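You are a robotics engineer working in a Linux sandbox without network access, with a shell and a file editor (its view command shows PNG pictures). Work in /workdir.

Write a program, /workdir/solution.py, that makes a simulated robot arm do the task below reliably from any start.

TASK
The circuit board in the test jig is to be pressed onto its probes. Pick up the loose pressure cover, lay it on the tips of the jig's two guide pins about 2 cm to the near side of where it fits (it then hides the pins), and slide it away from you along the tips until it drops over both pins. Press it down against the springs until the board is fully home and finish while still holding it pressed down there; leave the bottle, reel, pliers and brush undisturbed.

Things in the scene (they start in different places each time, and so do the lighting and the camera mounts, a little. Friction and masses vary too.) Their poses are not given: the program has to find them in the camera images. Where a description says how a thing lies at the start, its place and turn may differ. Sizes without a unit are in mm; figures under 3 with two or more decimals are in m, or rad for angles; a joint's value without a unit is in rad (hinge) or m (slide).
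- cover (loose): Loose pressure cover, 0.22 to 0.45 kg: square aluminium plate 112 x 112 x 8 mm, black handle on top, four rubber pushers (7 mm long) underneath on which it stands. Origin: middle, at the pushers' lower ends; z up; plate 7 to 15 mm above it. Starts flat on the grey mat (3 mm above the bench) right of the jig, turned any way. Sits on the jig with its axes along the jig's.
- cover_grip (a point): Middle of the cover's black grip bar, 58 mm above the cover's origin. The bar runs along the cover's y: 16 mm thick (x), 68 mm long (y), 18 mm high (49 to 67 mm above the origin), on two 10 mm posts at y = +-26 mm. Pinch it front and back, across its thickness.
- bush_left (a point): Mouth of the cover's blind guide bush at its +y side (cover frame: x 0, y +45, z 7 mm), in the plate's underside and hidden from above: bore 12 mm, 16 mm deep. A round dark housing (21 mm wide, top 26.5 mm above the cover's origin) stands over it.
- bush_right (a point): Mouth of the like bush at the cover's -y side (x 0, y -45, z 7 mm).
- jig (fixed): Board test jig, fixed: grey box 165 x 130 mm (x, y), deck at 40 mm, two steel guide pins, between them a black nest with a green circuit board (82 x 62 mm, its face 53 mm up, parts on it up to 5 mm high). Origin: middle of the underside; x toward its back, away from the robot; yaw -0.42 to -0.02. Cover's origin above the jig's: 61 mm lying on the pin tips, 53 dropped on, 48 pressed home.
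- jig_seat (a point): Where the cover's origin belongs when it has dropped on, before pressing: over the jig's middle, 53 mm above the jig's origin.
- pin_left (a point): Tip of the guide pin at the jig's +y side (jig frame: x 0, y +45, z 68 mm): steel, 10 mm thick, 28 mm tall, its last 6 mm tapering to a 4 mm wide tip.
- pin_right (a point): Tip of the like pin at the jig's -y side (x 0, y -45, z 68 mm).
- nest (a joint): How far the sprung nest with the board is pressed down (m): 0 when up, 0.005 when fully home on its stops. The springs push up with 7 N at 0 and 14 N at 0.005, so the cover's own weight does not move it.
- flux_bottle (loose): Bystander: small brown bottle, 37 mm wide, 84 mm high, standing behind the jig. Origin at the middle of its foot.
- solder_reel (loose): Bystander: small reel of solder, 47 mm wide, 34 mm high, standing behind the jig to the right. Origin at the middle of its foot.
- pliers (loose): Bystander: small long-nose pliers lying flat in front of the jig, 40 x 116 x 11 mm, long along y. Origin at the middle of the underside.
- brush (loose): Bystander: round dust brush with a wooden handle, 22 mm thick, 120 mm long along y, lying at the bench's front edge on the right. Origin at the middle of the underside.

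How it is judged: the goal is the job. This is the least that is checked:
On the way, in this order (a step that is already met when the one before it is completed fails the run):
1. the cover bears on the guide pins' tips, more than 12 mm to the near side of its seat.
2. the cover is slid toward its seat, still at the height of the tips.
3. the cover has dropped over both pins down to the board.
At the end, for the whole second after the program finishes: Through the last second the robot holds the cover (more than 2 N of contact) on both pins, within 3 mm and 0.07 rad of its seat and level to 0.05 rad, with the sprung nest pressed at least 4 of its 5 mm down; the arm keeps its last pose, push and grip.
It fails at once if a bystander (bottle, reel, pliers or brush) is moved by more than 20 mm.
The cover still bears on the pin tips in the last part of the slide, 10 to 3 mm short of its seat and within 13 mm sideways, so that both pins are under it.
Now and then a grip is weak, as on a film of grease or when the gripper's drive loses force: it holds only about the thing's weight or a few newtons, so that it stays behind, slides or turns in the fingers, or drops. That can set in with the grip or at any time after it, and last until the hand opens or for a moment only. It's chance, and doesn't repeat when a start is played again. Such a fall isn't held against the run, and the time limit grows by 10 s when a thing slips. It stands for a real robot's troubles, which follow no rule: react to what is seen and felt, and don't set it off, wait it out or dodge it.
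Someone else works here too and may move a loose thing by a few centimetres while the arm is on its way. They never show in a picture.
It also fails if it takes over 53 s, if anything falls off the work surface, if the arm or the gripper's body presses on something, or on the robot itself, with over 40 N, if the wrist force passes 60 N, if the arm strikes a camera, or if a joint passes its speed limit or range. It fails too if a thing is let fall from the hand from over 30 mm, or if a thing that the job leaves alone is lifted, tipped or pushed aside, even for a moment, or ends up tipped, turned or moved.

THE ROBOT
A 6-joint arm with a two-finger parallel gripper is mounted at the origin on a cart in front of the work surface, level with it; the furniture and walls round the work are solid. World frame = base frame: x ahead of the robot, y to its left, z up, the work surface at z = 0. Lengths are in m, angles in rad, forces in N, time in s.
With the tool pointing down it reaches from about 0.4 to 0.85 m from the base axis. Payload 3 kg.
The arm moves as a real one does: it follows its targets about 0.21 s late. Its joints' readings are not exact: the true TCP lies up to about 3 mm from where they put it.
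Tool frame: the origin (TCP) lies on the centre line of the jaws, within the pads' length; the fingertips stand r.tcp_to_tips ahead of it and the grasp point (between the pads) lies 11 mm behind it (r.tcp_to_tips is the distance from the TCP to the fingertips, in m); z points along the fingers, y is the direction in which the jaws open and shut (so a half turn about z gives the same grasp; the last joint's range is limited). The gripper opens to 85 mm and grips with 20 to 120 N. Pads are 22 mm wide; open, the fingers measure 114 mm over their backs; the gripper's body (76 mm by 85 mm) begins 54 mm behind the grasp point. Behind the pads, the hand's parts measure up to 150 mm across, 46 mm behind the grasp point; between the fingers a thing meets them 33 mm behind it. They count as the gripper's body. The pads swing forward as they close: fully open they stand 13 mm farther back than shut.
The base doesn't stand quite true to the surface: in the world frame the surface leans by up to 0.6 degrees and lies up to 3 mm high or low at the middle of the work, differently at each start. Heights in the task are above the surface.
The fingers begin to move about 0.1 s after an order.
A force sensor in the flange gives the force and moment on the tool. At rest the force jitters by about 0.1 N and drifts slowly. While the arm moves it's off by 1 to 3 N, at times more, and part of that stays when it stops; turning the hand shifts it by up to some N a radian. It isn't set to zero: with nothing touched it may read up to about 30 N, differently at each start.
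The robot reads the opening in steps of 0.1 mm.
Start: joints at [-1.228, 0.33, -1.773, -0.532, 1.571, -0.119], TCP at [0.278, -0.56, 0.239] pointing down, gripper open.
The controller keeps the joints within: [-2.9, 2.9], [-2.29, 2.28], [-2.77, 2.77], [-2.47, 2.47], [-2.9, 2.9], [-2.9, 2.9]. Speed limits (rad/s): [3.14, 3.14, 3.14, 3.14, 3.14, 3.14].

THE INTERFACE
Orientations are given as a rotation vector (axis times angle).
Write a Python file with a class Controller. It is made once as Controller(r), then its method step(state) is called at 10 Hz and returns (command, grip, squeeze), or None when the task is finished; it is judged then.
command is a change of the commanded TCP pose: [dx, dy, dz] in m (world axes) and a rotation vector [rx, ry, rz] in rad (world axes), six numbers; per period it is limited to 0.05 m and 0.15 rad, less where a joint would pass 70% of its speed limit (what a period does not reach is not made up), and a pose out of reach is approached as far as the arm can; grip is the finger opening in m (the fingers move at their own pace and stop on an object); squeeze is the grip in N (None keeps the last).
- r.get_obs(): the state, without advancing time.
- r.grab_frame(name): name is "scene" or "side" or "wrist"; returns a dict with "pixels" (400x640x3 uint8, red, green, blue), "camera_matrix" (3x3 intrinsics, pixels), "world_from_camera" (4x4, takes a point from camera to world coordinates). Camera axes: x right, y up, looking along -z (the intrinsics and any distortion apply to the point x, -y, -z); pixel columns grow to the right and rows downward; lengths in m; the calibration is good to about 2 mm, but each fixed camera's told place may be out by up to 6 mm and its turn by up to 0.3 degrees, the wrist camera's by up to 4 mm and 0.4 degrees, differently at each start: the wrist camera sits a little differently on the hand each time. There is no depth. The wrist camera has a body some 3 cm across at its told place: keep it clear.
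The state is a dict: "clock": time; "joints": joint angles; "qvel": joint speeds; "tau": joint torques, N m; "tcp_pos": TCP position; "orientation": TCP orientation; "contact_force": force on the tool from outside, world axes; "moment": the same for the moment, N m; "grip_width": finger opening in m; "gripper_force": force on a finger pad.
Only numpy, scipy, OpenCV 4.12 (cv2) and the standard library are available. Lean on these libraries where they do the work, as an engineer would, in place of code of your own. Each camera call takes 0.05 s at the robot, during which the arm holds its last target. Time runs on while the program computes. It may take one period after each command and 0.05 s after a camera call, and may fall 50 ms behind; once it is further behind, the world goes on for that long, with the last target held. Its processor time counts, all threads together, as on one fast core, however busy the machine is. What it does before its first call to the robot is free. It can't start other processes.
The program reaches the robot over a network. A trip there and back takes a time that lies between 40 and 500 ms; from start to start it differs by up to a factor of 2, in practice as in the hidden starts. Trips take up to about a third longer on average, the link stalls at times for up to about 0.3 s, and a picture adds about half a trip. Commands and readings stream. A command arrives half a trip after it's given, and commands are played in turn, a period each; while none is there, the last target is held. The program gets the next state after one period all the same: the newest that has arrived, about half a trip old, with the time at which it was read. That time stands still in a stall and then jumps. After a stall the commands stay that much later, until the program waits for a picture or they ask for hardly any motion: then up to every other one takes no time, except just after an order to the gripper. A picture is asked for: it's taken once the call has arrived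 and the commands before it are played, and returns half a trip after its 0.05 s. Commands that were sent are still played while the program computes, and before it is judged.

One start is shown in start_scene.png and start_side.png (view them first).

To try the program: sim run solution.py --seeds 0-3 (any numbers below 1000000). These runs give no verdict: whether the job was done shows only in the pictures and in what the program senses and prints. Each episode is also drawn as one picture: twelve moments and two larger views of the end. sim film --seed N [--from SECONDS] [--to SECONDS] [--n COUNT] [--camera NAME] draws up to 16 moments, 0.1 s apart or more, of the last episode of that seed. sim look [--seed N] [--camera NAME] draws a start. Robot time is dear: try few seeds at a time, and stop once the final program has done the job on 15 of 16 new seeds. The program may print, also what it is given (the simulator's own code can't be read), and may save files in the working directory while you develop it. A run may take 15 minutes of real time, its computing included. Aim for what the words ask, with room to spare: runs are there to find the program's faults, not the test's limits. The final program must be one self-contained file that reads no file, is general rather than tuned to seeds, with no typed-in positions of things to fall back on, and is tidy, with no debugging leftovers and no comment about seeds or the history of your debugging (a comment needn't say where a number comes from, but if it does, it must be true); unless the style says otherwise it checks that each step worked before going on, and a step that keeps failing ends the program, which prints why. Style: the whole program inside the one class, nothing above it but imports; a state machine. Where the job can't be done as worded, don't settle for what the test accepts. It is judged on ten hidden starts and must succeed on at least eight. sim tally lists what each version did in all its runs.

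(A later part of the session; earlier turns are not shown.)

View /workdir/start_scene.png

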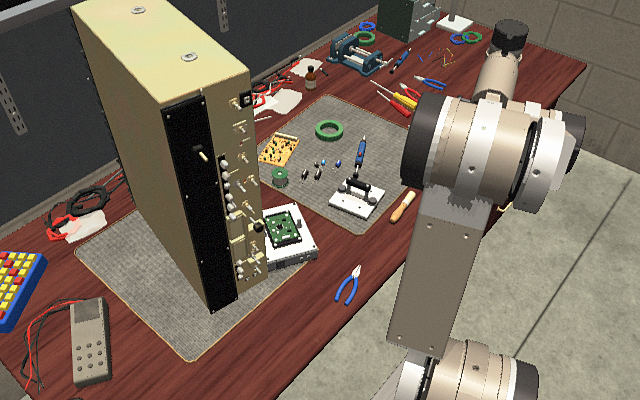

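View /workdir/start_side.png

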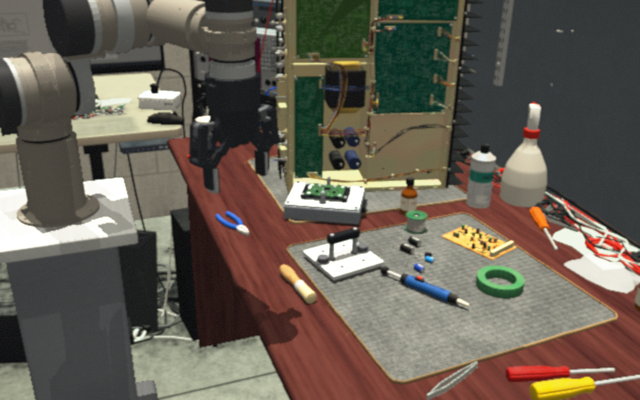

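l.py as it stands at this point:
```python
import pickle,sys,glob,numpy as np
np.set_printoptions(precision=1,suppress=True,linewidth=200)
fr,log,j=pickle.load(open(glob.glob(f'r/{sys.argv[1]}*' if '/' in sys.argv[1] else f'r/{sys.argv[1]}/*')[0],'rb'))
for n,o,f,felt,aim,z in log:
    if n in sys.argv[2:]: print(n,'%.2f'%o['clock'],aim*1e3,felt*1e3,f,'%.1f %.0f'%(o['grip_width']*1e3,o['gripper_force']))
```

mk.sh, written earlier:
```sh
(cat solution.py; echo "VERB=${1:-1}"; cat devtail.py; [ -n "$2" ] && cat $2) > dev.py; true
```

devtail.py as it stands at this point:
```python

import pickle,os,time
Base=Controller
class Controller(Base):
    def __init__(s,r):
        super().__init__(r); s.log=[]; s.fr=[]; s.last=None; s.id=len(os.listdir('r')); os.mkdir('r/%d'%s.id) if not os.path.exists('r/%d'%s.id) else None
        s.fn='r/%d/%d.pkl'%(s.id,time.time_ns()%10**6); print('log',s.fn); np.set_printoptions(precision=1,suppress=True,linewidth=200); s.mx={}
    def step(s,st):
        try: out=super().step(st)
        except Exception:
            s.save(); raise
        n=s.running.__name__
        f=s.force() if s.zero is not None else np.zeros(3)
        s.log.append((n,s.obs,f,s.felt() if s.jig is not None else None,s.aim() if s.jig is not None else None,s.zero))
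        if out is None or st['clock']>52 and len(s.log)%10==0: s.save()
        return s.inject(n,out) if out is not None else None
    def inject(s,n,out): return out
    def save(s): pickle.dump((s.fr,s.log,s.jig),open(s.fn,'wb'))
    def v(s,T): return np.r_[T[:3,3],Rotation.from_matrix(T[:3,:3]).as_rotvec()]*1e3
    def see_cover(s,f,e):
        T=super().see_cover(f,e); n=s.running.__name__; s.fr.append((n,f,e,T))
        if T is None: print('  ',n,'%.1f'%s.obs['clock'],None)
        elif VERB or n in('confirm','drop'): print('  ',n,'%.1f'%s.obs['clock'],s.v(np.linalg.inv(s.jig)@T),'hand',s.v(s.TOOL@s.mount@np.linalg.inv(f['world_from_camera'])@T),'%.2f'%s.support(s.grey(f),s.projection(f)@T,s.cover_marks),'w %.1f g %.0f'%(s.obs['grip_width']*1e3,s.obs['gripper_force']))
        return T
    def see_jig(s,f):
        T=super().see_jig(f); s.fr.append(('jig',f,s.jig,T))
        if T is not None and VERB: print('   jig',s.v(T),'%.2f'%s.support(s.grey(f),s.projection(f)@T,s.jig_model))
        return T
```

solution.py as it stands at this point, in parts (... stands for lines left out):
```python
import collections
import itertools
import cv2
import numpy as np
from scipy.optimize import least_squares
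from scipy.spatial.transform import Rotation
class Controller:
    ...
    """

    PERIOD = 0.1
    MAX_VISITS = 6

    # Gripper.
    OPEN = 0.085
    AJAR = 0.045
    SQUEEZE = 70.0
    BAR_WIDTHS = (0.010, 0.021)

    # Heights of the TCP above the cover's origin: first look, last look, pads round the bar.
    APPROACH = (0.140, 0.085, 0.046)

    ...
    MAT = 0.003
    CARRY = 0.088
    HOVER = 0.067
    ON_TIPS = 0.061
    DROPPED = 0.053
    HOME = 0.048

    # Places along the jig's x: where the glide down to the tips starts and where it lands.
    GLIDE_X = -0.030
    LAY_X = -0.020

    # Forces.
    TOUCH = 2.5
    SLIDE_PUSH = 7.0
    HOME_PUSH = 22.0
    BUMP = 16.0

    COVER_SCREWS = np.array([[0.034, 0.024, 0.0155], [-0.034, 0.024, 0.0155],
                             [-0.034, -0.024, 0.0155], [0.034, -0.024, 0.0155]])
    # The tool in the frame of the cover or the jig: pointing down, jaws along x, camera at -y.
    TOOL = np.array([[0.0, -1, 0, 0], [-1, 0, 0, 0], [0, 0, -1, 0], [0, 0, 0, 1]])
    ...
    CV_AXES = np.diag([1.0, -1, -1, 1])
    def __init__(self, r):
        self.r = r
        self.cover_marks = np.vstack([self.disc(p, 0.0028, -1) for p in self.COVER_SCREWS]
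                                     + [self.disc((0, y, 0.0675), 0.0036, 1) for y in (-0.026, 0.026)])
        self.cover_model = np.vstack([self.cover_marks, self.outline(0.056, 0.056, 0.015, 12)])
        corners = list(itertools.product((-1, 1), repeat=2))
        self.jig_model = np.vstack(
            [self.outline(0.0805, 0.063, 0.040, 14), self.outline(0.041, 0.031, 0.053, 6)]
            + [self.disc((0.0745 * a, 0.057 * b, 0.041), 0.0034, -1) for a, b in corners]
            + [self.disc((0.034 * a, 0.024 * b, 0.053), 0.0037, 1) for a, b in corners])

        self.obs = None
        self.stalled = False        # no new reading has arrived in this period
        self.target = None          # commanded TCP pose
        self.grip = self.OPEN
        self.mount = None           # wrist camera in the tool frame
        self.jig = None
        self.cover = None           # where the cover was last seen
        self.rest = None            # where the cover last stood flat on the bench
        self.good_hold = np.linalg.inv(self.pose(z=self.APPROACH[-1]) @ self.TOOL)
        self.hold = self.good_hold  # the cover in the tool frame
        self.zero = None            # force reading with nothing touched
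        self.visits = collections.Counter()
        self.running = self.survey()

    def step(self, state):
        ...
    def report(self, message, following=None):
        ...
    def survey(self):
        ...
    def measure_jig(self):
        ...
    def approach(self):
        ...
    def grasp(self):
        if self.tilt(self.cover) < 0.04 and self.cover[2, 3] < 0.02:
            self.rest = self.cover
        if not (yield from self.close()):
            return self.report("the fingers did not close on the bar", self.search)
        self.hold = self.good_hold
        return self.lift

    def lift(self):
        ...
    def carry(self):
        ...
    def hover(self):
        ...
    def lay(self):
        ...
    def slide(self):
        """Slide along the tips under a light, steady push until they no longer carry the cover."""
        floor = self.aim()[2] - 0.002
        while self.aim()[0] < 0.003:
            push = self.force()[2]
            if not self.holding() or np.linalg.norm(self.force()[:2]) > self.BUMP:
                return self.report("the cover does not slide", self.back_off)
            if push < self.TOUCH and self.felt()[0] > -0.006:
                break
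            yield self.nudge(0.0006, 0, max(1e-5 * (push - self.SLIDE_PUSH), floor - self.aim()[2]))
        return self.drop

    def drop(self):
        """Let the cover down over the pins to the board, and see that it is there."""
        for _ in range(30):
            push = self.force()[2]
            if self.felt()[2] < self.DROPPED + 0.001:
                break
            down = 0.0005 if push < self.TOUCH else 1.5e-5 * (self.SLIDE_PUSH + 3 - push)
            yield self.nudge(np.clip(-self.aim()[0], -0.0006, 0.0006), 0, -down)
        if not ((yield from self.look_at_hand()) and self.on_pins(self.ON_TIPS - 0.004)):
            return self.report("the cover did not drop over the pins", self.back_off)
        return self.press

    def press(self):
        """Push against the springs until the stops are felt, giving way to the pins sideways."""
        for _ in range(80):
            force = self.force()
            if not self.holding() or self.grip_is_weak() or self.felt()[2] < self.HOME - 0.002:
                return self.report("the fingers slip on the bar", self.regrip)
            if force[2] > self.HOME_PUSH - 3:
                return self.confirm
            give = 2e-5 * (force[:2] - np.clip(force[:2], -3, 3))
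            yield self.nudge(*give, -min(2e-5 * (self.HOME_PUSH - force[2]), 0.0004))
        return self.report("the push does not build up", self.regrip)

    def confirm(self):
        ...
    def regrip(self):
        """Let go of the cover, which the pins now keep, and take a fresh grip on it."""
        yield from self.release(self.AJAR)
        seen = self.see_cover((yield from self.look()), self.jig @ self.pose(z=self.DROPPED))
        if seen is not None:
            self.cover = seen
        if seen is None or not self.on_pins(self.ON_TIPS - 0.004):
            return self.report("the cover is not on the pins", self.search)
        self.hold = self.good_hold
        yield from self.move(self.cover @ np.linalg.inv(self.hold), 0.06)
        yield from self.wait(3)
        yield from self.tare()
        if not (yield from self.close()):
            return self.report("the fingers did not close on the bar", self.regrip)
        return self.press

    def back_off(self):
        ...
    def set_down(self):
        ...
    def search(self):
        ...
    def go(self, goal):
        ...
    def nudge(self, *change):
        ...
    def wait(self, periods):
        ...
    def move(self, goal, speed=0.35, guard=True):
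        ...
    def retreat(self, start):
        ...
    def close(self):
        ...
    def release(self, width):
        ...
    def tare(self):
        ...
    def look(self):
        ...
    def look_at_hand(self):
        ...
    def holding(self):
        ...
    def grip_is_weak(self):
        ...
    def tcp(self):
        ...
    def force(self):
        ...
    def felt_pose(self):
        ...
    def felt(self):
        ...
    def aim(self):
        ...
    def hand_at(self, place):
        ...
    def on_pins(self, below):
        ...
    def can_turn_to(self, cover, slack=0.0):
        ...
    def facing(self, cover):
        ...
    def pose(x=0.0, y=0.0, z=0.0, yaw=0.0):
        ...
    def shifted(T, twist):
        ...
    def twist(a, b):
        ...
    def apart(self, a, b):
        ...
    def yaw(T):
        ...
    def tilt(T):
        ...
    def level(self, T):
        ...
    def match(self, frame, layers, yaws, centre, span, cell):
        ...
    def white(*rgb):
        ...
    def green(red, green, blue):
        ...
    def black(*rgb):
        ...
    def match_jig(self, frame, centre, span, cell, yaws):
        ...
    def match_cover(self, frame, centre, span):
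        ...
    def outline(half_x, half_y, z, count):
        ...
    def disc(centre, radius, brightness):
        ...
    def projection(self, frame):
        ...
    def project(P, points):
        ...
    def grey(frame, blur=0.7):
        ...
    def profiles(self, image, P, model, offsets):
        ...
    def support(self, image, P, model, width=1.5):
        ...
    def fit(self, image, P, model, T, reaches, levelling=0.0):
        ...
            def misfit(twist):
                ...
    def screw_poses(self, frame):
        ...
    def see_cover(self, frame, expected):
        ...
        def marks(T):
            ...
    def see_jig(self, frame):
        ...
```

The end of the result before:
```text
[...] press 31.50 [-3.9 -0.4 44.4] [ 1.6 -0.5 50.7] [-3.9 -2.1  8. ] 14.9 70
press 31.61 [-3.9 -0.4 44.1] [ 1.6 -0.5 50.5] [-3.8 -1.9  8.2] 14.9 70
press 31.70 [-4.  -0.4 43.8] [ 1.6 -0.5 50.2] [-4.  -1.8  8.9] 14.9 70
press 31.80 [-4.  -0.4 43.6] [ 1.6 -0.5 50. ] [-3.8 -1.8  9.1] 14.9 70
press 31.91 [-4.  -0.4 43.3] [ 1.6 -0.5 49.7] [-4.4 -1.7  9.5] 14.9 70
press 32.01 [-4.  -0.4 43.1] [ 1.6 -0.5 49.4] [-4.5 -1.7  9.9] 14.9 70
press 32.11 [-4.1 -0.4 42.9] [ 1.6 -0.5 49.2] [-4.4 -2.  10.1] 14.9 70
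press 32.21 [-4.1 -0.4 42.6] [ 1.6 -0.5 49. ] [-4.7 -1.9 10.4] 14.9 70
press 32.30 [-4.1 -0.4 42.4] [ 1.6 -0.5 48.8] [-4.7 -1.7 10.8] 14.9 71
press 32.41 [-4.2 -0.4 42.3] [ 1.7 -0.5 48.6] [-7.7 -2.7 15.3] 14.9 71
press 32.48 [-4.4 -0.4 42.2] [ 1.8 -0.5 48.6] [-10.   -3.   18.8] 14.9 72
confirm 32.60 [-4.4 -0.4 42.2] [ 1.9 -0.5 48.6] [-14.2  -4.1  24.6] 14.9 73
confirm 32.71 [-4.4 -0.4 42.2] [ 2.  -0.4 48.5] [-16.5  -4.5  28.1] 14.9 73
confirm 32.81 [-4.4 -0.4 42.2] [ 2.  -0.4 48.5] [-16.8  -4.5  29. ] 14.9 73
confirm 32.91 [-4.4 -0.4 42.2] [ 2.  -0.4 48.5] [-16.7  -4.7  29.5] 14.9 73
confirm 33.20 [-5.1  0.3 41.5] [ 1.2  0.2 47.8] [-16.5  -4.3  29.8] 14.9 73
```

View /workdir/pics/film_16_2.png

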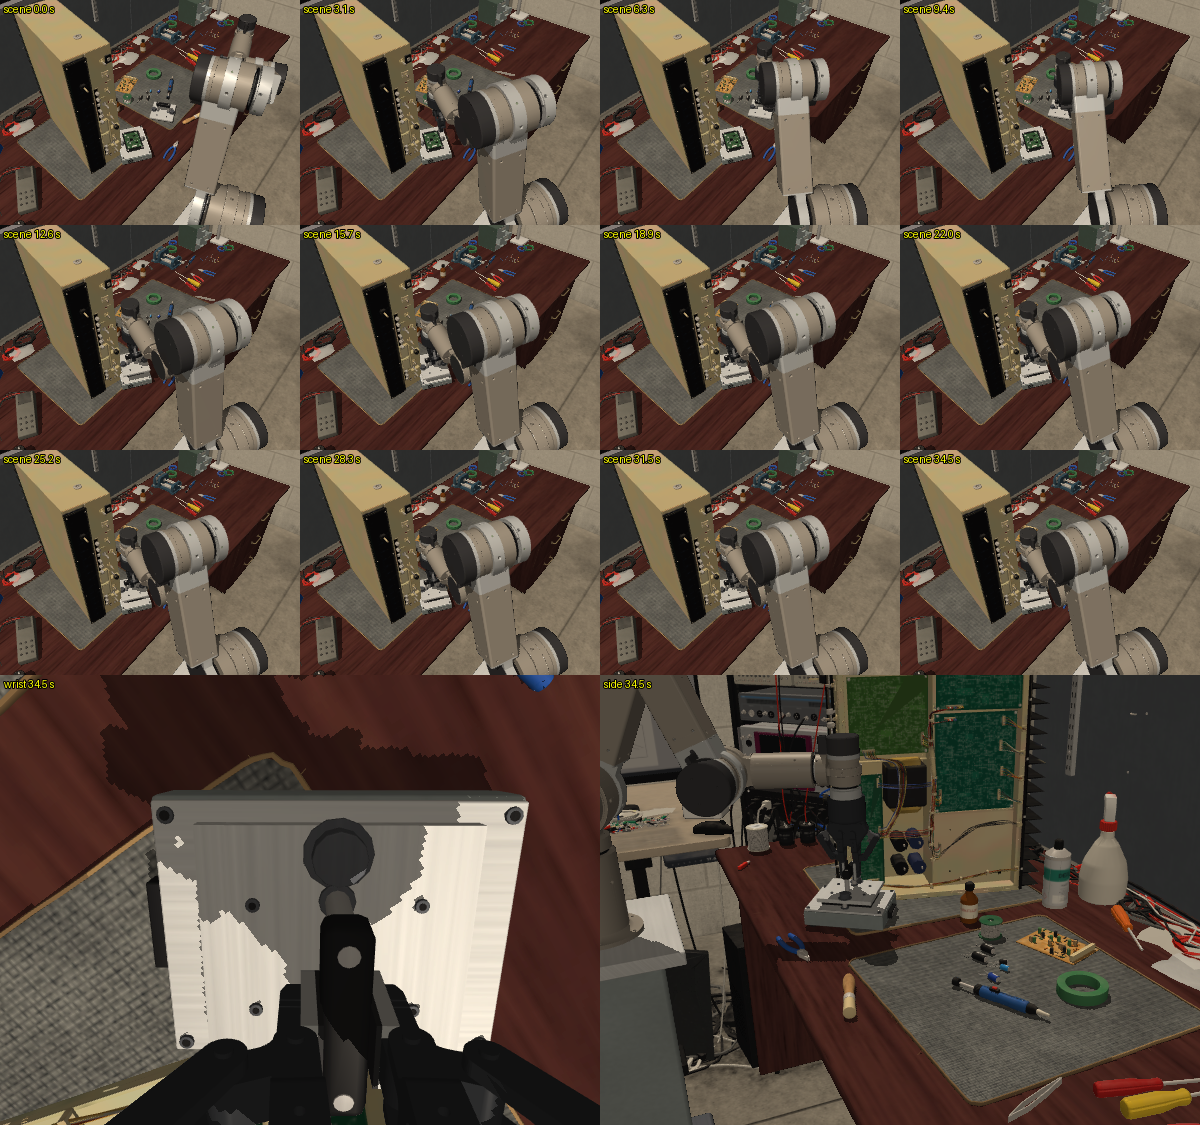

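```bash
cd /workdir; python3 - <<'E'
s=open('solution.py').read()
def rep(a,b):
    global s
    assert s.count(a)==1,a
    s=s.replace(a,b)
rep("SLIDE_PUSH = 7.0","SLIDE_PUSH = 10.0")
rep("floor = self.aim()[2] - 0.002","floor = self.aim()[2] - 0.003")
rep('''            down = 0.0005 if push < self.TOUCH else 1.5e-5 * (self.SLIDE_PUSH + 3 - push)
            yield self.nudge(np.clip(-self.aim()[0], -0.0006, 0.0006), 0, -down)
''','''            down = 0.0005 if push < self.TOUCH else 1.5e-5 * (self.SLIDE_PUSH - push)
            yield self.nudge(np.clip(-0.001 - self.aim()[0], -0.0006, 0.0006), 0, -down)
''')
rep('''        """Let the cover down over the pins to the board, and see that it is there."""
''','''        """Let the cover down over the pins to the board, and see that it is there.

        The aim stays a millimetre short of the seat, as a sinking arm runs that much ahead.
        """
''')
rep('''            give = 2e-5 * (force[:2] - np.clip(force[:2], -3, 3))
            yield self.nudge(*give, -min(2e-5 * (self.HOME_PUSH - force[2]), 0.0004))
''','''            give = 2e-5 * (force[:2] - np.clip(force[:2], -3, 3)) - 0.06 * self.felt()[:2]
            yield self.nudge(*give, -min(2e-5 * (self.HOME_PUSH - force[2]), 0.0004))
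''')
rep('''Push against the springs until the stops are felt, giving way to the pins sideways.''','''Push against the springs until the stops are felt, keeping the cover centred on the pins.''')
rep('''        seen = self.see_cover((yield from self.look()), self.jig @ self.pose(z=self.DROPPED))
''','''        self.hold = self.good_hold
        yield from self.move(self.hand_at((0, 0, self.DROPPED + 0.02)), 0.12, guard=False)
        seen = self.see_cover((yield from self.look()), self.jig @ self.pose(z=self.DROPPED))
''')
rep('''        self.hold = self.good_hold
        yield from self.move(self.cover @ np.linalg.inv(self.hold), 0.06)
''','''        yield from self.move(self.cover @ self.pose(x=-0.001) @ np.linalg.inv(self.hold), 0.06)
''')
rep("AJAR = 0.045","AJAR = 0.055")
open('solution.py','w').write(s)
E
cat >> devtail.py <<'E'
    def save(s):
        pickle.dump((s.fr,s.log,s.jig),open(s.fn,'wb'))
        L=[(felt[0]*1e3,f[2]) for n,o,f,felt,a,z in s.log if n=='slide']
        if L:
            L=np.array(L);m=L[:,0]<-5.5
            print('   slide from x=%.1f to %.1f push %.1f..%.1f'%(L[0,0],L[-1,0],L[m,1].min(),L[m,1].max()),'| side max %.1f'%max(np.hypot(*f[:2]) for n,o,f,*_ in s.log if n in('slide','drop','press','confirm')))
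E
sh mk.sh 0 && sim run dev.py --seeds 3-8 | grep -v drawn
```

```text
seed 3: ran (25.01 s, 0.2 s of it while the program computed)
  peaks (forces smoothed over 0.04 s; joint_speed as a share of its limit): {'wrist_N': 23.68, 'joint_speed': 0.38}; upsets: ['cover was moved 25 mm at 1.3 s']
  printed:
    log r/4/437776.pkl
       drop 21.4 [-0.  -0.2 51.9 -0.7 -3.2 -1.5] hand [ -0.4   0.2 -47.3  -0.2  -2.6   0.6] 0.90 w 14.8 g 69
       confirm 23.7 [-0.1 -0.1 48.   2.4 -0.1 -1.1] hand [ -0.6   0.3 -47.3   2.9  -0.3   1. ] 0.90 w 14.8 g 72
    23.7 s: done: holding the board home with 24 N
       slide from x=-18.8 to -5.1 push 2.2..11.5 | side max 10.5
seed 4: ran (24.85 s)
  peaks (forces smoothed over 0.04 s; joint_speed as a share of its limit): {'wrist_N': 24.3, 'joint_speed': 0.37}
  printed:
    log r/3/995196.pkl
       drop 21.3 [ 0.1 -0.1 52.  -2.2  1.2  0.6] hand [ -0.7   0.3 -47.4   0.6   2.6   2.9] 0.90 w 15.0 g 70
       confirm 23.5 [-0.5 -0.2 47.9 -4.6  9.2  1.6] hand [ -1.    0.2 -47.4  -1.7   9.3   3.9] 0.89 w 15.0 g 72
    23.5 s: done: holding the board home with 25 N
       slide from x=-18.9 to -5.0 push 2.6..10.2 | side max 11.6
seed 5: ran (27.4 s)
  peaks (forces smoothed over 0.04 s; joint_speed as a share of its limit): {'wrist_N': 26.03, 'joint_speed': 0.46}
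  printed:
    log r/6/22688.pkl
       drop 23.5 [ 0.4 -0.  52.3 -2.  -4.4  2. ] hand [ -1.3  -0.  -47.    0.3  -0.5  -3.8] 0.86 w 15.0 g 69
       confirm 26.1 [ 0.3  0.  47.8 -1.2  4.   3.1] hand [ -1.8   0.  -46.8   1.2   8.   -2.7] 0.85 w 15.0 g 72
    26.1 s: done: holding the board home with 28 N
       slide from x=-18.8 to -5.2 push 0.7..11.3 | side max 9.4
seed 6: ran (25.67 s)
  peaks (forces smoothed over 0.04 s; joint_speed as a share of its limit): {'wrist_N': 22.4, 'joint_speed': 0.36}
  printed:
    log r/5/238932.pkl
       drop 22.1 [ 0.1  0.2 51.7  0.8  0.1 -0.7] hand [ -1.7   0.1 -47.1   3.1   1.2   1. ] 0.91 w 14.8 g 70
       confirm 24.4 [-0.3  0.1 48.  -0.9  4.9 -1.9] hand [ -2.1   0.1 -47.2   1.5   6.   -0.2] 0.92 w 14.8 g 72
    24.4 s: done: holding the board home with 24 N
       slide from x=-19.1 to -5.0 push 1.5..11.3 | side max 11.3
seed 7: ran (26.57 s, 0.08 s of it while the program computed)
  peaks (forces smoothed over 0.04 s; joint_speed as a share of its limit): {'wrist_N': 28.9, 'joint_speed': 0.37}
  printed:
    log r/7/199443.pkl
       drop 22.6 [-0.2 -0.1 51.4 -1.9  0.9 -2.5] hand [  0.3   0.2 -47.2  -1.4   5.    2.2] 0.92 w 14.8 g 70
       confirm 25.2 [ 0.2 -0.1 47.4 -3.   5.7 -1. ] hand [ -0.2   0.1 -47.2  -2.8  12.    3.5] 0.92 w 14.9 g 73
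    25.2 s: done: holding the board home with 28 N
       slide from x=-18.5 to -4.5 push 0.2..10.3 | side max 11.9
seed 8: ran (25.7 s, 0.08 s of it while the program computed)
  peaks (forces smoothed over 0.04 s; joint_speed as a share of its limit): {'wrist_N': 26.39, 'joint_speed': 0.37}; upsets: ['cover was moved 16 mm at 3.9 s']
  printed:
    log r/8/120369.pkl
       drop 21.9 [-0.4 -0.1 51.3 -2.3  0.2 -2.1] hand [  0.4   0.4 -47.7  -3.6   8.1  -2.6] 0.92 w 14.8 g 70
       confirm 24.4 [-0.1 -0.1 47.7 -2.8  7.5 -1. ] hand [ -0.1   0.5 -47.9  -3.9  17.1  -1.5] 0.92 w 14.8 g 72
    24.4 s: done: holding the board home with 27 N
       slide from x=-19.0 to -4.9 push 0.5..10.9 | side max 11.3
6 run
```

```bash
cd /workdir; for i in 7 8 5; do python3 l.py $i lay slide | tail -n 38; echo; done
```

```text
lay 16.49 [-20.5  -0.1  61. ] [-21.4  -0.3  62.2] [ 0.   0.4 -0.1] 14.8 69
lay 16.59 [-20.3  -0.1  60.9] [-21.1  -0.3  62. ] [-0.2  0.6 -0. ] 14.8 69
lay 16.68 [-20.1  -0.1  60.8] [-20.9  -0.3  61.9] [-0.1  0.8 -0.1] 14.8 69
lay 16.77 [-19.9  -0.1  60.7] [-20.6  -0.3  61.7] [-0.2  0.5 -0.4] 14.8 69
lay 16.88 [-19.7  -0.1  60.6] [-20.4  -0.3  61.6] [ 0.1  0.6 -0.3] 14.8 69
lay 16.98 [-19.5  -0.1  60.4] [-20.2  -0.3  61.5] [ 0.   0.3 -0.1] 14.8 69
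lay 17.09 [-19.3  -0.1  60.3] [-20.   -0.3  61.4] [ 0.1  0.3 -0.2] 14.8 69
lay 17.18 [-19.1  -0.1  60.2] [-19.8  -0.3  61.2] [-0.1  0.6 -0.1] 14.8 69
lay 17.29 [-18.9  -0.1  60.1] [-19.6  -0.3  61.1] [0.1 0.5 0. ] 14.8 69
lay 17.39 [-18.7  -0.1  60. ] [-19.4  -0.3  61. ] [-0.2  0.4  0.2] 14.8 69
lay 17.49 [-18.5  -0.1  59.8] [-19.1  -0.3  60.9] [-0.1  0.3  0.6] 14.8 69
lay 17.58 [-18.3  -0.1  59.7] [-18.8  -0.3  60.9] [-0.6  0.6  2.2] 14.8 69
slide 17.68 [-17.7  -0.1  59.7] [-18.5  -0.3  60.9] [-0.7  0.5  3.8] 14.8 70
slide 17.77 [-17.1  -0.1  59.6] [-18.3  -0.3  60.8] [-1.3  0.6  5.3] 14.8 70
slide 17.88 [-16.5  -0.1  59.6] [-18.   -0.3  60.7] [-1.8  0.4  7.7] 14.8 70
slide 17.99 [-15.9  -0.1  59.6] [-17.5  -0.3  60.7] [-1.8  0.4  8.8] 14.8 70
slide 18.09 [-15.3  -0.1  59.6] [-16.9  -0.3  60.7] [-1.9  0.6  7.9] 14.8 70
slide 18.18 [-14.7  -0.1  59.5] [-16.3  -0.3  60.7] [-1.4  0.3  6.6] 14.8 70
slide 18.27 [-14.1  -0.1  59.5] [-15.7  -0.2  60.8] [-1.4  0.1  5.6] 14.8 70
slide 18.38 [-13.5  -0.1  59.4] [-15.1  -0.2  60.8] [-1.3  0.4  4. ] 14.8 70
slide 18.48 [-12.9  -0.1  59.3] [-14.3  -0.2  60.9] [-0.7  0.3  2. ] 14.8 69
slide 18.59 [-12.3  -0.1  59.2] [-13.5  -0.2  60.9] [-0.3  0.3  0.2] 14.8 69
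slide 18.69 [-11.7  -0.1  59.2] [-13.   -0.2  60.8] [-1.5  0.4  5.1] 14.8 70
slide 18.78 [-11.1  -0.1  59.2] [-12.5  -0.2  60.7] [-1.7  0.3  7.2] 14.8 70
slide 18.88 [-10.5  -0.1  59.2] [-11.8  -0.2  60.7] [-2.   0.7  9.1] 14.8 70
slide 18.98 [-9.9 -0.1 59.1] [-11.2  -0.2  60.7] [-1.8  0.3  9.2] 14.8 70
slide 19.08 [-9.3 -0.1 59.1] [-10.5  -0.2  60.7] [-1.8  0.3  9.4] 14.8 70
slide 19.19 [-8.7 -0.1 59.1] [-9.9 -0.2 60.7] [-1.9  0.4  9.4] 14.8 70
slide 19.27 [-8.1 -0.1 59.1] [-9.4 -0.2 60.7] [-2.   0.2 10.3] 14.8 70
slide 19.38 [-7.5 -0.1 59.1] [-8.7 -0.2 60.7] [-2.1  0.4  9.9] 14.8 70
slide 19.49 [-6.9 -0.1 59.1] [-8.  -0.2 60.7] [-2.2  0.5 10.1] 14.8 70
slide 19.59 [-6.3 -0.1 59.1] [-7.4 -0.2 60.7] [-2.3  0.5 10.1] 14.8 70
slide 19.68 [-5.7 -0.1 59.1] [-6.9 -0.2 60.7] [-2.4  0.6  9.9] 14.8 70
slide 19.79 [-5.1 -0.1 59.1] [-6.3 -0.2 60.6] [-2.   0.4  9.2] 14.8 70
slide 19.88 [-4.5 -0.1 59.1] [-5.8 -0.2 60.6] [-2.2  1.   8.5] 14.8 70
slide 19.98 [-3.9 -0.1 59.1] [-5.3 -0.2 60.5] [-1.9  0.4  7.4] 14.8 70
slide 20.07 [-3.3 -0.1 59.1] [-4.9 -0.2 60.3] [-1.2  0.8  6.6] 14.8 70
slide 20.18 [-2.7 -0.1 59. ] [-4.5 -0.3 60. ] [0.5 0.5 3.7] 14.8 69

lay 15.67 [-21.1   0.1  61.5] [-22.7  -0.2  63. ] [ 0.  -0.3 -0.1] 14.8 69
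lay 15.78 [-20.9   0.1  61.3] [-22.1  -0.2  62.7] [ 0.2 -0.3 -0.3] 14.8 69
lay 15.87 [-20.6   0.1  61.1] [-21.7  -0.2  62.5] [ 0.2 -0.4  0.2] 14.8 69
lay 15.96 [-20.4   0.1  61. ] [-21.4  -0.3  62.3] [ 0.2 -0.4  0.1] 14.8 69
lay 16.07 [-20.2   0.1  60.9] [-21.   -0.3  62. ] [ 0.1 -0.4 -0.1] 14.8 69
lay 16.16 [-20.    0.1  60.8] [-20.7  -0.3  61.9] [ 0.1 -0.4 -0.1] 14.8 69
lay 16.27 [-19.8   0.1  60.7] [-20.4  -0.   61.7] [ 0.1 -0.4  0.1] 14.8 69
lay 16.38 [-19.6   0.1  60.5] [-20.2  -0.   61.6] [-0.2 -0.4  0.1] 14.8 69
lay 16.48 [-19.4   0.1  60.4] [-20.   -0.   61.5] [-0.1 -0.2 -0. ] 14.8 69
lay 16.57 [-19.2   0.1  60.3] [-19.8  -0.1  61.3] [-0.2 -0.4  0.2] 14.8 69
lay 16.68 [-19.    0.1  60.2] [-19.5  -0.1  61.3] [-0.1 -0.6  0.7] 14.8 69
lay 16.77 [-18.8   0.1  60.1] [-19.2  -0.1  61.2] [-0.5 -0.   1.9] 14.8 69
slide 16.87 [-18.2   0.1  60. ] [-19.   -0.1  61.2] [-0.5 -0.3  3.1] 14.8 69
slide 16.98 [-17.6   0.1  59.9] [-18.7  -0.2  61.1] [-0.8 -0.3  4.8] 14.8 69
slide 17.06 [-17.    0.1  59.9] [-18.4  -0.2  61.1] [-1.3 -0.1  6.6] 14.8 69
slide 17.18 [-16.4   0.1  59.9] [-18.    0.2  61. ] [-1.2 -0.4  8.3] 14.8 70
slide 17.27 [-15.8   0.1  59.9] [-17.5   0.3  61. ] [-1.5 -0.4  8.5] 14.8 70
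slide 17.37 [-15.2   0.1  59.8] [-16.8   0.3  61. ] [-1.2 -0.1  7.1] 14.8 70
slide 17.48 [-14.6   0.1  59.8] [-16.1   0.2  61.1] [-1.  -0.6  5.7] 14.8 70
slide 17.57 [-14.    0.1  59.7] [-15.4   0.2  61.1] [-1.  -0.4  4.1] 14.8 69
slide 17.60 [-13.4   0.1  59.7] [-15.3   0.2  61.1] [-1.  -0.5  3.7] 14.8 69
slide 17.77 [-12.8   0.1  59.6] [-14.1   0.   61.2] [-0.5  0.1  0.5] 14.8 69
slide 17.88 [-12.2   0.1  59.5] [-13.5  -0.   61.1] [-1.1 -0.2  5.1] 14.8 69
slide 17.97 [-11.6   0.1  59.5] [-13.   -0.   61.1] [-1.2 -0.4  7.9] 14.8 70
slide 18.07 [-11.    0.1  59.5] [-12.3  -0.1  61. ] [-1.5 -0.   9.1] 14.8 70
slide 18.13 [-10.4   0.1  59.5] [-11.9  -0.1  61. ] [-1.7 -0.2  9.6] 14.8 70
slide 18.27 [-9.8  0.1 59.5] [-11.1  -0.2  61. ] [-1.5 -0.1 10.2] 14.8 70
slide 18.37 [-9.2  0.1 59.5] [-10.4  -0.3  61. ] [-1.6 -0.1 10.7] 14.8 70
slide 18.47 [-8.6  0.1 59.5] [-9.8 -0.3 61. ] [-1.9 -0.2 10.6] 14.8 70
slide 18.57 [-8.   0.1 59.5] [-9.1 -0.4 61. ] [-1.6 -0.  10.9] 14.8 70
slide 18.67 [-7.4  0.1 59.5] [-8.6 -0.4 61. ] [-1.7  0.  10.7] 14.8 70
slide 18.77 [-6.8  0.1 59.5] [-7.9 -0.5 61. ] [-1.8 -0.2 10.9] 14.8 70
slide 18.88 [-6.2  0.1 59.5] [-7.3 -0.6 61. ] [-2.2  0.  10.9] 14.8 70
slide 18.98 [-5.6  0.1 59.5] [-6.8 -0.6 61. ] [-2.1 -0.3 10.3] 14.8 70
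slide 19.07 [-5.   0.1 59.5] [-6.2 -0.7 61. ] [-2.  -0.3 10. ] 14.8 70
slide 19.18 [-4.4  0.1 59.5] [-5.7 -0.5 60.9] [-1.3 -1.2  8.4] 14.8 70
slide 19.27 [-3.8  0.1 59.5] [-5.2 -0.3 60.8] [-1.2 -0.6  7.2] 14.8 70
slide 19.37 [-3.2  0.1 59.5] [-4.9 -0.1 60.6] [-1.5 -0.4  7.8] 14.8 70

lay 15.84 [-21.3  -0.   61.8] [-23.8   0.9  63.7] [-0.1  0.1 -0.3] 14.8 68
lay 15.93 [-20.9  -0.   61.6] [-23.3   0.9  63.3] [-0.4 -0.2 -0.3] 14.8 68
lay 16.02 [-20.5  -0.   61.4] [-22.8   1.   63. ] [-0.5 -0.1 -0.5] 14.8 68
lay 16.13 [-20.2  -0.   61.2] [-21.9   1.2  62.9] [-0.6 -0.3  0.2] 14.8 68
lay 16.23 [-20.  -0.  61.] [-21.3   0.5  62.6] [-0.2 -0.3  0.2] 14.8 68
lay 16.33 [-19.7  -0.   60.9] [-20.8   0.1  62.3] [-0.4 -0.2 -0.2] 14.8 68
lay 16.44 [-19.5  -0.   60.8] [-20.4  -0.1  62.1] [-0.4 -0.1  0.1] 14.8 68
lay 16.54 [-19.3  -0.   60.7] [-20.1  -0.2  61.8] [-0.1 -0.2 -0.1] 14.8 68
lay 16.63 [-19.1  -0.   60.6] [-19.9  -0.2  61.7] [-0.2 -0.2 -0. ] 14.8 68
lay 16.74 [-18.9  -0.   60.4] [-19.6  -0.2  61.6] [-0.2 -0.3  1.2] 14.8 68
lay 16.84 [-18.7  -0.   60.3] [-19.3  -0.2  61.5] [-0.4 -0.3  2. ] 14.8 69
slide 16.94 [-18.1  -0.   60.2] [-19.1  -0.2  61.4] [-0.5 -0.2  3.2] 14.8 69
slide 17.03 [-17.5  -0.   60.2] [-18.8  -0.1  61.4] [-0.9 -0.4  4.5] 14.8 69
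slide 17.05 [-16.9  -0.   60.1] [-18.8  -0.1  61.4] [-1.1 -0.3  5.2] 14.8 69
slide 17.23 [-16.3  -0.   60.1] [-18.1  -0.1  61.3] [-1.4 -0.3  5.4] 14.8 69
slide 17.33 [-15.7  -0.   60.1] [-17.7  -0.1  61.3] [-1.6  0.   5.6] 14.8 69
slide 17.44 [-15.1  -0.   60. ] [-17.2  -0.1  61.3] [-1.3  0.1  5.4] 14.8 69
slide 17.53 [-14.5  -0.   60. ] [-16.7  -0.1  61.3] [-0.9  0.3  4.6] 14.8 69
slide 17.63 [-13.9  -0.   59.9] [-16.   -0.1  61.3] [-1.1 -0.1  3.1] 14.8 69
slide 17.74 [-13.3  -0.   59.8] [-15.2  -0.1  61.4] [-0.9 -0.3  1.9] 14.8 69
slide 17.84 [-12.7  -0.   59.7] [-14.5  -0.   61.4] [-0.3 -0.2  1.5] 14.8 68
slide 17.93 [-12.1  -0.   59.7] [-14.1  -0.1  61.3] [-1.  -0.3  4.9] 14.8 69
slide 18.03 [-11.5  -0.   59.6] [-13.6  -0.   61.3] [-1.8  0.   7.3] 14.8 69
slide 18.14 [-10.9  -0.   59.6] [-13.   -0.   61.2] [-2.1 -0.2 10. ] 14.8 70
slide 18.24 [-10.3  -0.   59.6] [-12.3  -0.   61.2] [-2.5 -0.2 10.1] 14.8 70
slide 18.34 [-9.7 -0.  59.6] [-11.7  -0.   61.2] [-2.6 -0.5 10.7] 14.8 70
slide 18.43 [-9.1 -0.  59.7] [-11.1  -0.   61.2] [-2.3 -0.1 10.9] 14.8 70
slide 18.54 [-8.5 -0.  59.7] [-10.4   0.   61.2] [-2.6 -0.  11.1] 14.8 70
slide 18.64 [-7.9 -0.  59.7] [-9.8  0.  61.2] [-2.5 -0.1 11.2] 14.8 70
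slide 18.73 [-7.3 -0.  59.7] [-9.3  0.  61.2] [-2.1 -0.  11.3] 14.8 70
slide 18.83 [-6.7 -0.  59.7] [-8.7  0.  61.2] [-2.5 -0.1 11.1] 14.8 70
slide 18.94 [-6.1 -0.  59.7] [-8.   0.  61.2] [-2.7 -0.1 11.1] 14.8 70
slide 19.04 [-5.5 -0.  59.7] [-7.5  0.  61.2] [-2.6  0.  11. ] 14.8 70
slide 19.14 [-4.9 -0.  59.7] [-6.9  0.  61.1] [-2.4  0.1 10.6] 14.8 70
slide 19.24 [-4.3 -0.  59.7] [-6.3 -0.  61.1] [-2.   0.   9.9] 14.8 70
slide 19.34 [-3.7 -0.  59.7] [-5.8 -0.  61. ] [-1.8  0.3  9.2] 14.8 70
slide 19.43 [-3.1 -0.  59.7] [-5.4 -0.  60.9] [-1.4  0.2  8.4] 14.8 70
slide 19.54 [-2.5 -0.  59.6] [-5.  -0.1 60.6] [ 2.1 -0.1  3.4] 14.8 69
```

```bash
cd /workdir; sed -i 's/SLIDE_PUSH = 10.0/SLIDE_PUSH = 12.0/; s/max(1e-5 \* (push - self.SLIDE_PUSH)/max(1.5e-5 * (push - self.SLIDE_PUSH)/' solution.py
cat > inj.py <<'E'
    def inject(s,n,out):
        if not hasattr(s,'k'): s.k=0; s.dist=[.16,.10,.06,.012][int(s.obs['contact_force'][0]*0+int(s.fn.split('/')[1]))%4]; print('inject at',s.dist)
        if s.k==0 and n=='carry' and np.hypot(*(s.aim()[:2]-[-.03,0]))<s.dist: s.k=1
        if 0<s.k<4: s.k+=1; return out[0],.024,out[2]
        return out
E
python3 - <<'E'
s=open('/workdir/devtail.py').read()
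s=s.replace("s.id=len(os.listdir('r')); os.mkdir('r/%d'%s.id) if not os.path.exists('r/%d'%s.id) else None","s.id=s.newid()")
s+='''    def newid(s):
        i=len(os.listdir('r'))
        while True:
            try: os.mkdir('r/%d'%i); return i
            except FileExistsError: i+=1
'''
open('/workdir/devtail.py','w').write(s)
E
sh mk.sh 1 inj.py && sim run dev.py --seeds 10-13
```

```text
seed 10: ran (30.86 s, 0.42 s of it while the program computed)
  peaks (forces smoothed over 0.04 s; joint_speed as a share of its limit): {'wrist_N': 7.03, 'joint_speed': 0.45}
  printed:
    log r/10/47243.pkl
    inject at 0.06
       jig [ 485.4 -132.    -1.     1.6    5.  -365.2] 0.85
       approach 5.9 [  80.1 -252.8    3.1    6.9    6.6 1623.1] hand [  -5.1   -1.2 -141.    14.1   -2.2   84. ] 1.00 w 85.0 g 0
       approach 7.4 [  79.9 -252.9    2.8    6.     7.2 1623.2] hand [  0.3   0.5 -86.1   1.3   1.    0.9] 1.00 w 85.0 g 0
       approach 8.7 [  79.7 -252.9    2.4    9.     7.2 1622.1] hand [  0.3   0.4 -47.2   3.1  -2.2  -1.1] 1.00 w 85.0 g 0
       lift 11.0 [  78.3 -250.1    3.4    6.4    4.8 1624. ] hand [   3.7    0.6 -132.1   -2.1   -2.7    0.7] 0.91 w 0.0 g 0
    11.0 s: the cover stayed behind
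       search 15.2 [  82.8 -251.4    4.6    9.5    6.  1626.7] hand [   3.8   27.2 -188.1   15.4    8.4 1619.9] 1.00 w 85.0 g 0
       approach 18.0 [  78.2 -250.2    3.3    7.8    8.4 1624. ] hand [   2.3    5.5 -142.9    3.9    3.4    0.6] 1.00 w 85.0 g 0
       approach 19.5 [  78.2 -250.2    2.7    7.2    7.3 1623.6] hand [ -0.2   0.6 -86.4   0.2  -0.4  -3. ] 1.00 w 85.0 g 0
       approach 20.9 [  78.1 -250.2    2.5    7.8    6.5 1624.1] hand [ -0.5   0.6 -47.    0.8  -1.7  -1.1] 1.00 w 85.0 g 0
       lift 23.2 [  78.  -248.7   88.     7.8    7.2 1625. ] hand [  2.    0.1 -47.1  -0.2  -0.5   2.6] 0.93 w 15.0 g 68
    25.0 s: the cover fell on the way
       search 27.0 None
       search 28.4 None
       search 29.5 None
    29.5 s: giving up: no camera shows the cover with its handle up
seed 11: ran (35.57 s, 0.22 s of it while the program computed)
  peaks (forces smoothed over 0.04 s; joint_speed as a share of its limit): {'wrist_N': 25.83, 'joint_speed': 0.42}
  printed:
    log r/9/944663.pkl
    inject at 0.1
       jig [ 518.4 -202.8   -5.9   -1.4    0.4 -627.1] 0.90
       approach 4.8 [  80.4 -192.7    4.3    1.9    0.8 -953.2] hand [  -7.4    5.1 -144.6    1.6    1.   -15.9] 1.00 w 85.0 g 0
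       approach 6.5 [  80.7 -192.4    3.6    3.6    0.3 -953.2] hand [ -0.6   0.6 -86.5   3.6   1.   -0. ] 1.00 w 85.0 g 0
       approach 7.8 [  80.8 -192.4    3.2    5.3   -0.  -953. ] hand [  0.1   0.2 -47.    2.9  -0.    0.2] 1.00 w 85.0 g 0
       lift 10.3 [  79.5 -190.9   92.7    5.5    3.1 -953.2] hand [ -1.7   0.2 -47.1   2.1   2.3  -0.1] 0.91 w 14.9 g 68
    11.3 s: the cover fell on the way
       search 13.5 [  17.9 -145.5    3.   -22.2  -34.1 -879.7] hand [  -5.8  -26.9 -194.5  -21.1  -31.4 -880.5] 1.00 w 85.0 g 0
       approach 15.5 [  21.3 -144.8    2.7  -15.8  -37.  -880.4] hand [  -0.4    2.2 -141.5    6.4   -1.1   -3.6] 1.00 w 85.0 g 0
       approach 17.0 [  21.6 -144.7    2.1  -14.7  -37.8 -880.9] hand [ -2.    0.4 -86.4   2.7  -0.1   0.8] 1.00 w 85.0 g 0
       approach 18.4 [  21.7 -144.6    1.7  -13.7  -37.6 -879.9] hand [ -0.5   1.5 -46.    4.3  -2.    1.2] 1.00 w 85.0 g 0
       lift 20.8 [  19.3 -144.1   93.   -11.2  -35.4 -884.3] hand [ -1.7   0.3 -47.    3.3   2.9  -0.1] 0.91 w 14.9 g 68
       carry 22.7 [-29.4  -0.3  88.8  -0.8   1.6  -2.6] hand [ -1.8   0.5 -47.    4.    4.8  -0.7] 0.91 w 14.9 g 68
       hover 24.0 [-29.8  -0.1  67.6  -2.4  -0.8   1.5] hand [ -1.8   0.4 -47.1   2.    3.8   0.8] 0.91 w 14.9 g 68
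       drop 31.8 [ 0.1 -0.  52.1 -0.8  1.2 -0.1] hand [ -2.    0.6 -47.4   4.4   8.7  -1.1] 0.91 w 14.9 g 69
       confirm 34.2 [-0.3 -0.1 47.8 -1.7  4.3  0.7] hand [ -2.3   0.6 -47.4   3.7  10.8  -0.3] 0.92 w 14.9 g 72
    34.2 s: done: holding the board home with 27 N
       slide from x=-18.7 to -4.4 push 3.8..12.3 | side max 10.1
seed 12: stopped at 19.11 s: the arm or the gripper's body pressed on something with over 40 N (gripper body/arm wrist3 on receiver_c3) (19.11 s, 0.29 s of it while the program computed)
  peaks (forces smoothed over 0.04 s; joint_speed as a share of its limit): {'wrist_N': 43.86, 'joint_speed': 0.45}
  printed:
    log r/11/555647.pkl
    inject at 0.012
       jig [ 568.1 -126.3    1.4   -3.9   -8.4 -567.8] 0.76
       approach 5.5 [  75.3 -275.3    3.2    4.     4.2 1109. ] hand [  10.4   -5.8 -138.6    0.6   -1.8  -47.5] 1.00 w 85.0 g 0
       approach 7.2 [  75.2 -275.2    2.8    4.9    3.1 1108.7] hand [  0.3  -0.1 -85.7   0.4  -1.8  -0.4] 1.00 w 85.0 g 0
       approach 8.6 [  75.  -275.2    2.5    3.4    5.  1108.9] hand [ -0.3   0.6 -47.2   1.4   2.2  -0.1] 1.00 w 85.0 g 0
       lift 10.9 [  75.  -275.1   84.4    3.5    3.1 1108. ] hand [ -0.1   0.3 -47.   -1.2   0.2  -0.9] 0.90 w 14.8 g 68
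       carry 13.3 [  32.4  -23.3   92.5  834.9 -630.1 -220.1] hand [  61.3  -22.5  -43.4  832.8 -631.  -220.6] 0.59 w 0.0 g 0
    13.3 s: the cover fell on the way
       search 15.7 [ -31.5  -13.5   51.9   -6.9 -278.2    7.1] hand [ -63.3   40.  -137.9   -5.1 -286.1    6.7] 0.64 w 85.0 g 0
       approach 17.1 [ -32.6  -13.8   52.2  -12.1 -281.     9.5] hand [  -2.9    1.6 -138.5   -4.8   -7.8    4.9] 0.82 w 85.0 g 0
       approach 18.6 [ -32.8  -13.6   51.8  -12.  -282.9    9.2] hand [ -0.2   0.5 -85.9   3.1  -2.2  -1. ] 0.83 w 85.0 g 0
seed 13: ran (35.79 s, 0.56 s of it while the program computed)
  peaks (forces smoothed over 0.04 s; joint_speed as a share of its limit): {'wrist_N': 21.21, 'joint_speed': 0.39}; upsets: ['cover was moved 32 mm at 1.3 s']
  printed:
    log r/12/251152.pkl
    inject at 0.16
       jig [ 559.8 -209.8   -0.3   -2.3    9.4 -534.6] 0.83
       approach 4.6 [  47.5 -233.5    3.2    0.3    0.8 -280.3] hand [  21.9   -6.1 -140.2   -5.1    8.5  -30.9] 1.00 w 85.0 g 0
       approach 6.3 [  47.8 -232.9    2.9    0.1    2.  -280.2] hand [ -0.    0.7 -86.1   0.8   1.   -0.1] 1.00 w 85.0 g 0
       approach 7.6 [  47.9 -232.7    2.6   -0.6    3.5 -280.5] hand [ -0.5   0.8 -47.2   0.3   1.7   0.2] 1.00 w 85.0 g 0
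       lift 9.9 [  45.6 -232.5   86.1   -2.    -2.6 -281.8] hand [ -2.1   0.8 -47.4  -0.3  -6.2   0.1] 0.88 w 14.8 g 70
    10.6 s: the cover fell on the way
       search 12.8 None
       search 14.1 [  57.1 -186.8    4.1    3.7   -4.4 3046. ] hand [  -2.2   42.1 -186.3   15.9    1.4 3045.9] 1.00 w 85.0 g 0
       approach 15.3 [  57.1 -185.7    3.3    0.4    2.4  -94.2] hand [  -3.     2.1 -142.3   -3.4    0.5    0.9] 1.00 w 85.0 g 0
       approach 16.9 [  57.3 -185.2    2.9   -0.6    3.5  -94.7] hand [ -2.2   0.7 -86.1   0.1   1.   -0.7] 1.00 w 85.0 g 0
       approach 18.3 [  57.3 -184.9    2.6   -2.1    5.7  -93.4] hand [ -2.3   0.1 -47.   -0.6   2.1   0.7] 1.00 w 85.0 g 0
       lift 20.6 [  56.8 -185.4   86.7   -2.3    6.9  -94.6] hand [ -2.5   0.1 -47.1  -0.6   1.9   0.7] 0.89 w 14.8 g 68
       carry 22.6 [-28.6  -2.4  88.6  -1.8  -0.6  -0.7] hand [ -2.5   0.2 -47.2  -0.9   1.2   0.7] 0.89 w 14.8 g 68
       hover 24.0 [-29.8   0.2  67.7   0.    0.9  -0. ] hand [ -2.5   0.1 -47.2  -0.5   2.    0.7] 0.89 w 14.8 g 68
       drop 31.9 [ 0.1 -0.1 52.  -1.3 -0.4 -1. ] hand [ -2.7   0.3 -47.5  -0.7   3.4  -0.7] 0.89 w 14.8 g 70
       confirm 34.5 [ 0.5 -0.  48.2 -0.8  4.5  0.1] hand [ -3.    0.3 -47.4  -0.3   9.4   0.3] 0.90 w 14.8 g 72
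    34.5 s: done: holding the board home with 23 N
       slide from x=-18.9 to -4.7 push 2.7..12.2 | side max 8.5
seed 10 drawn, picture: /workdir/pics/film_26_10.png
seed 11 drawn, picture: /workdir/pics/film_26_11.png
seed 12 drawn, picture: /workdir/pics/film_26_12.png
seed 13 drawn, picture: /workdir/pics/film_26_13.png
4 run
```

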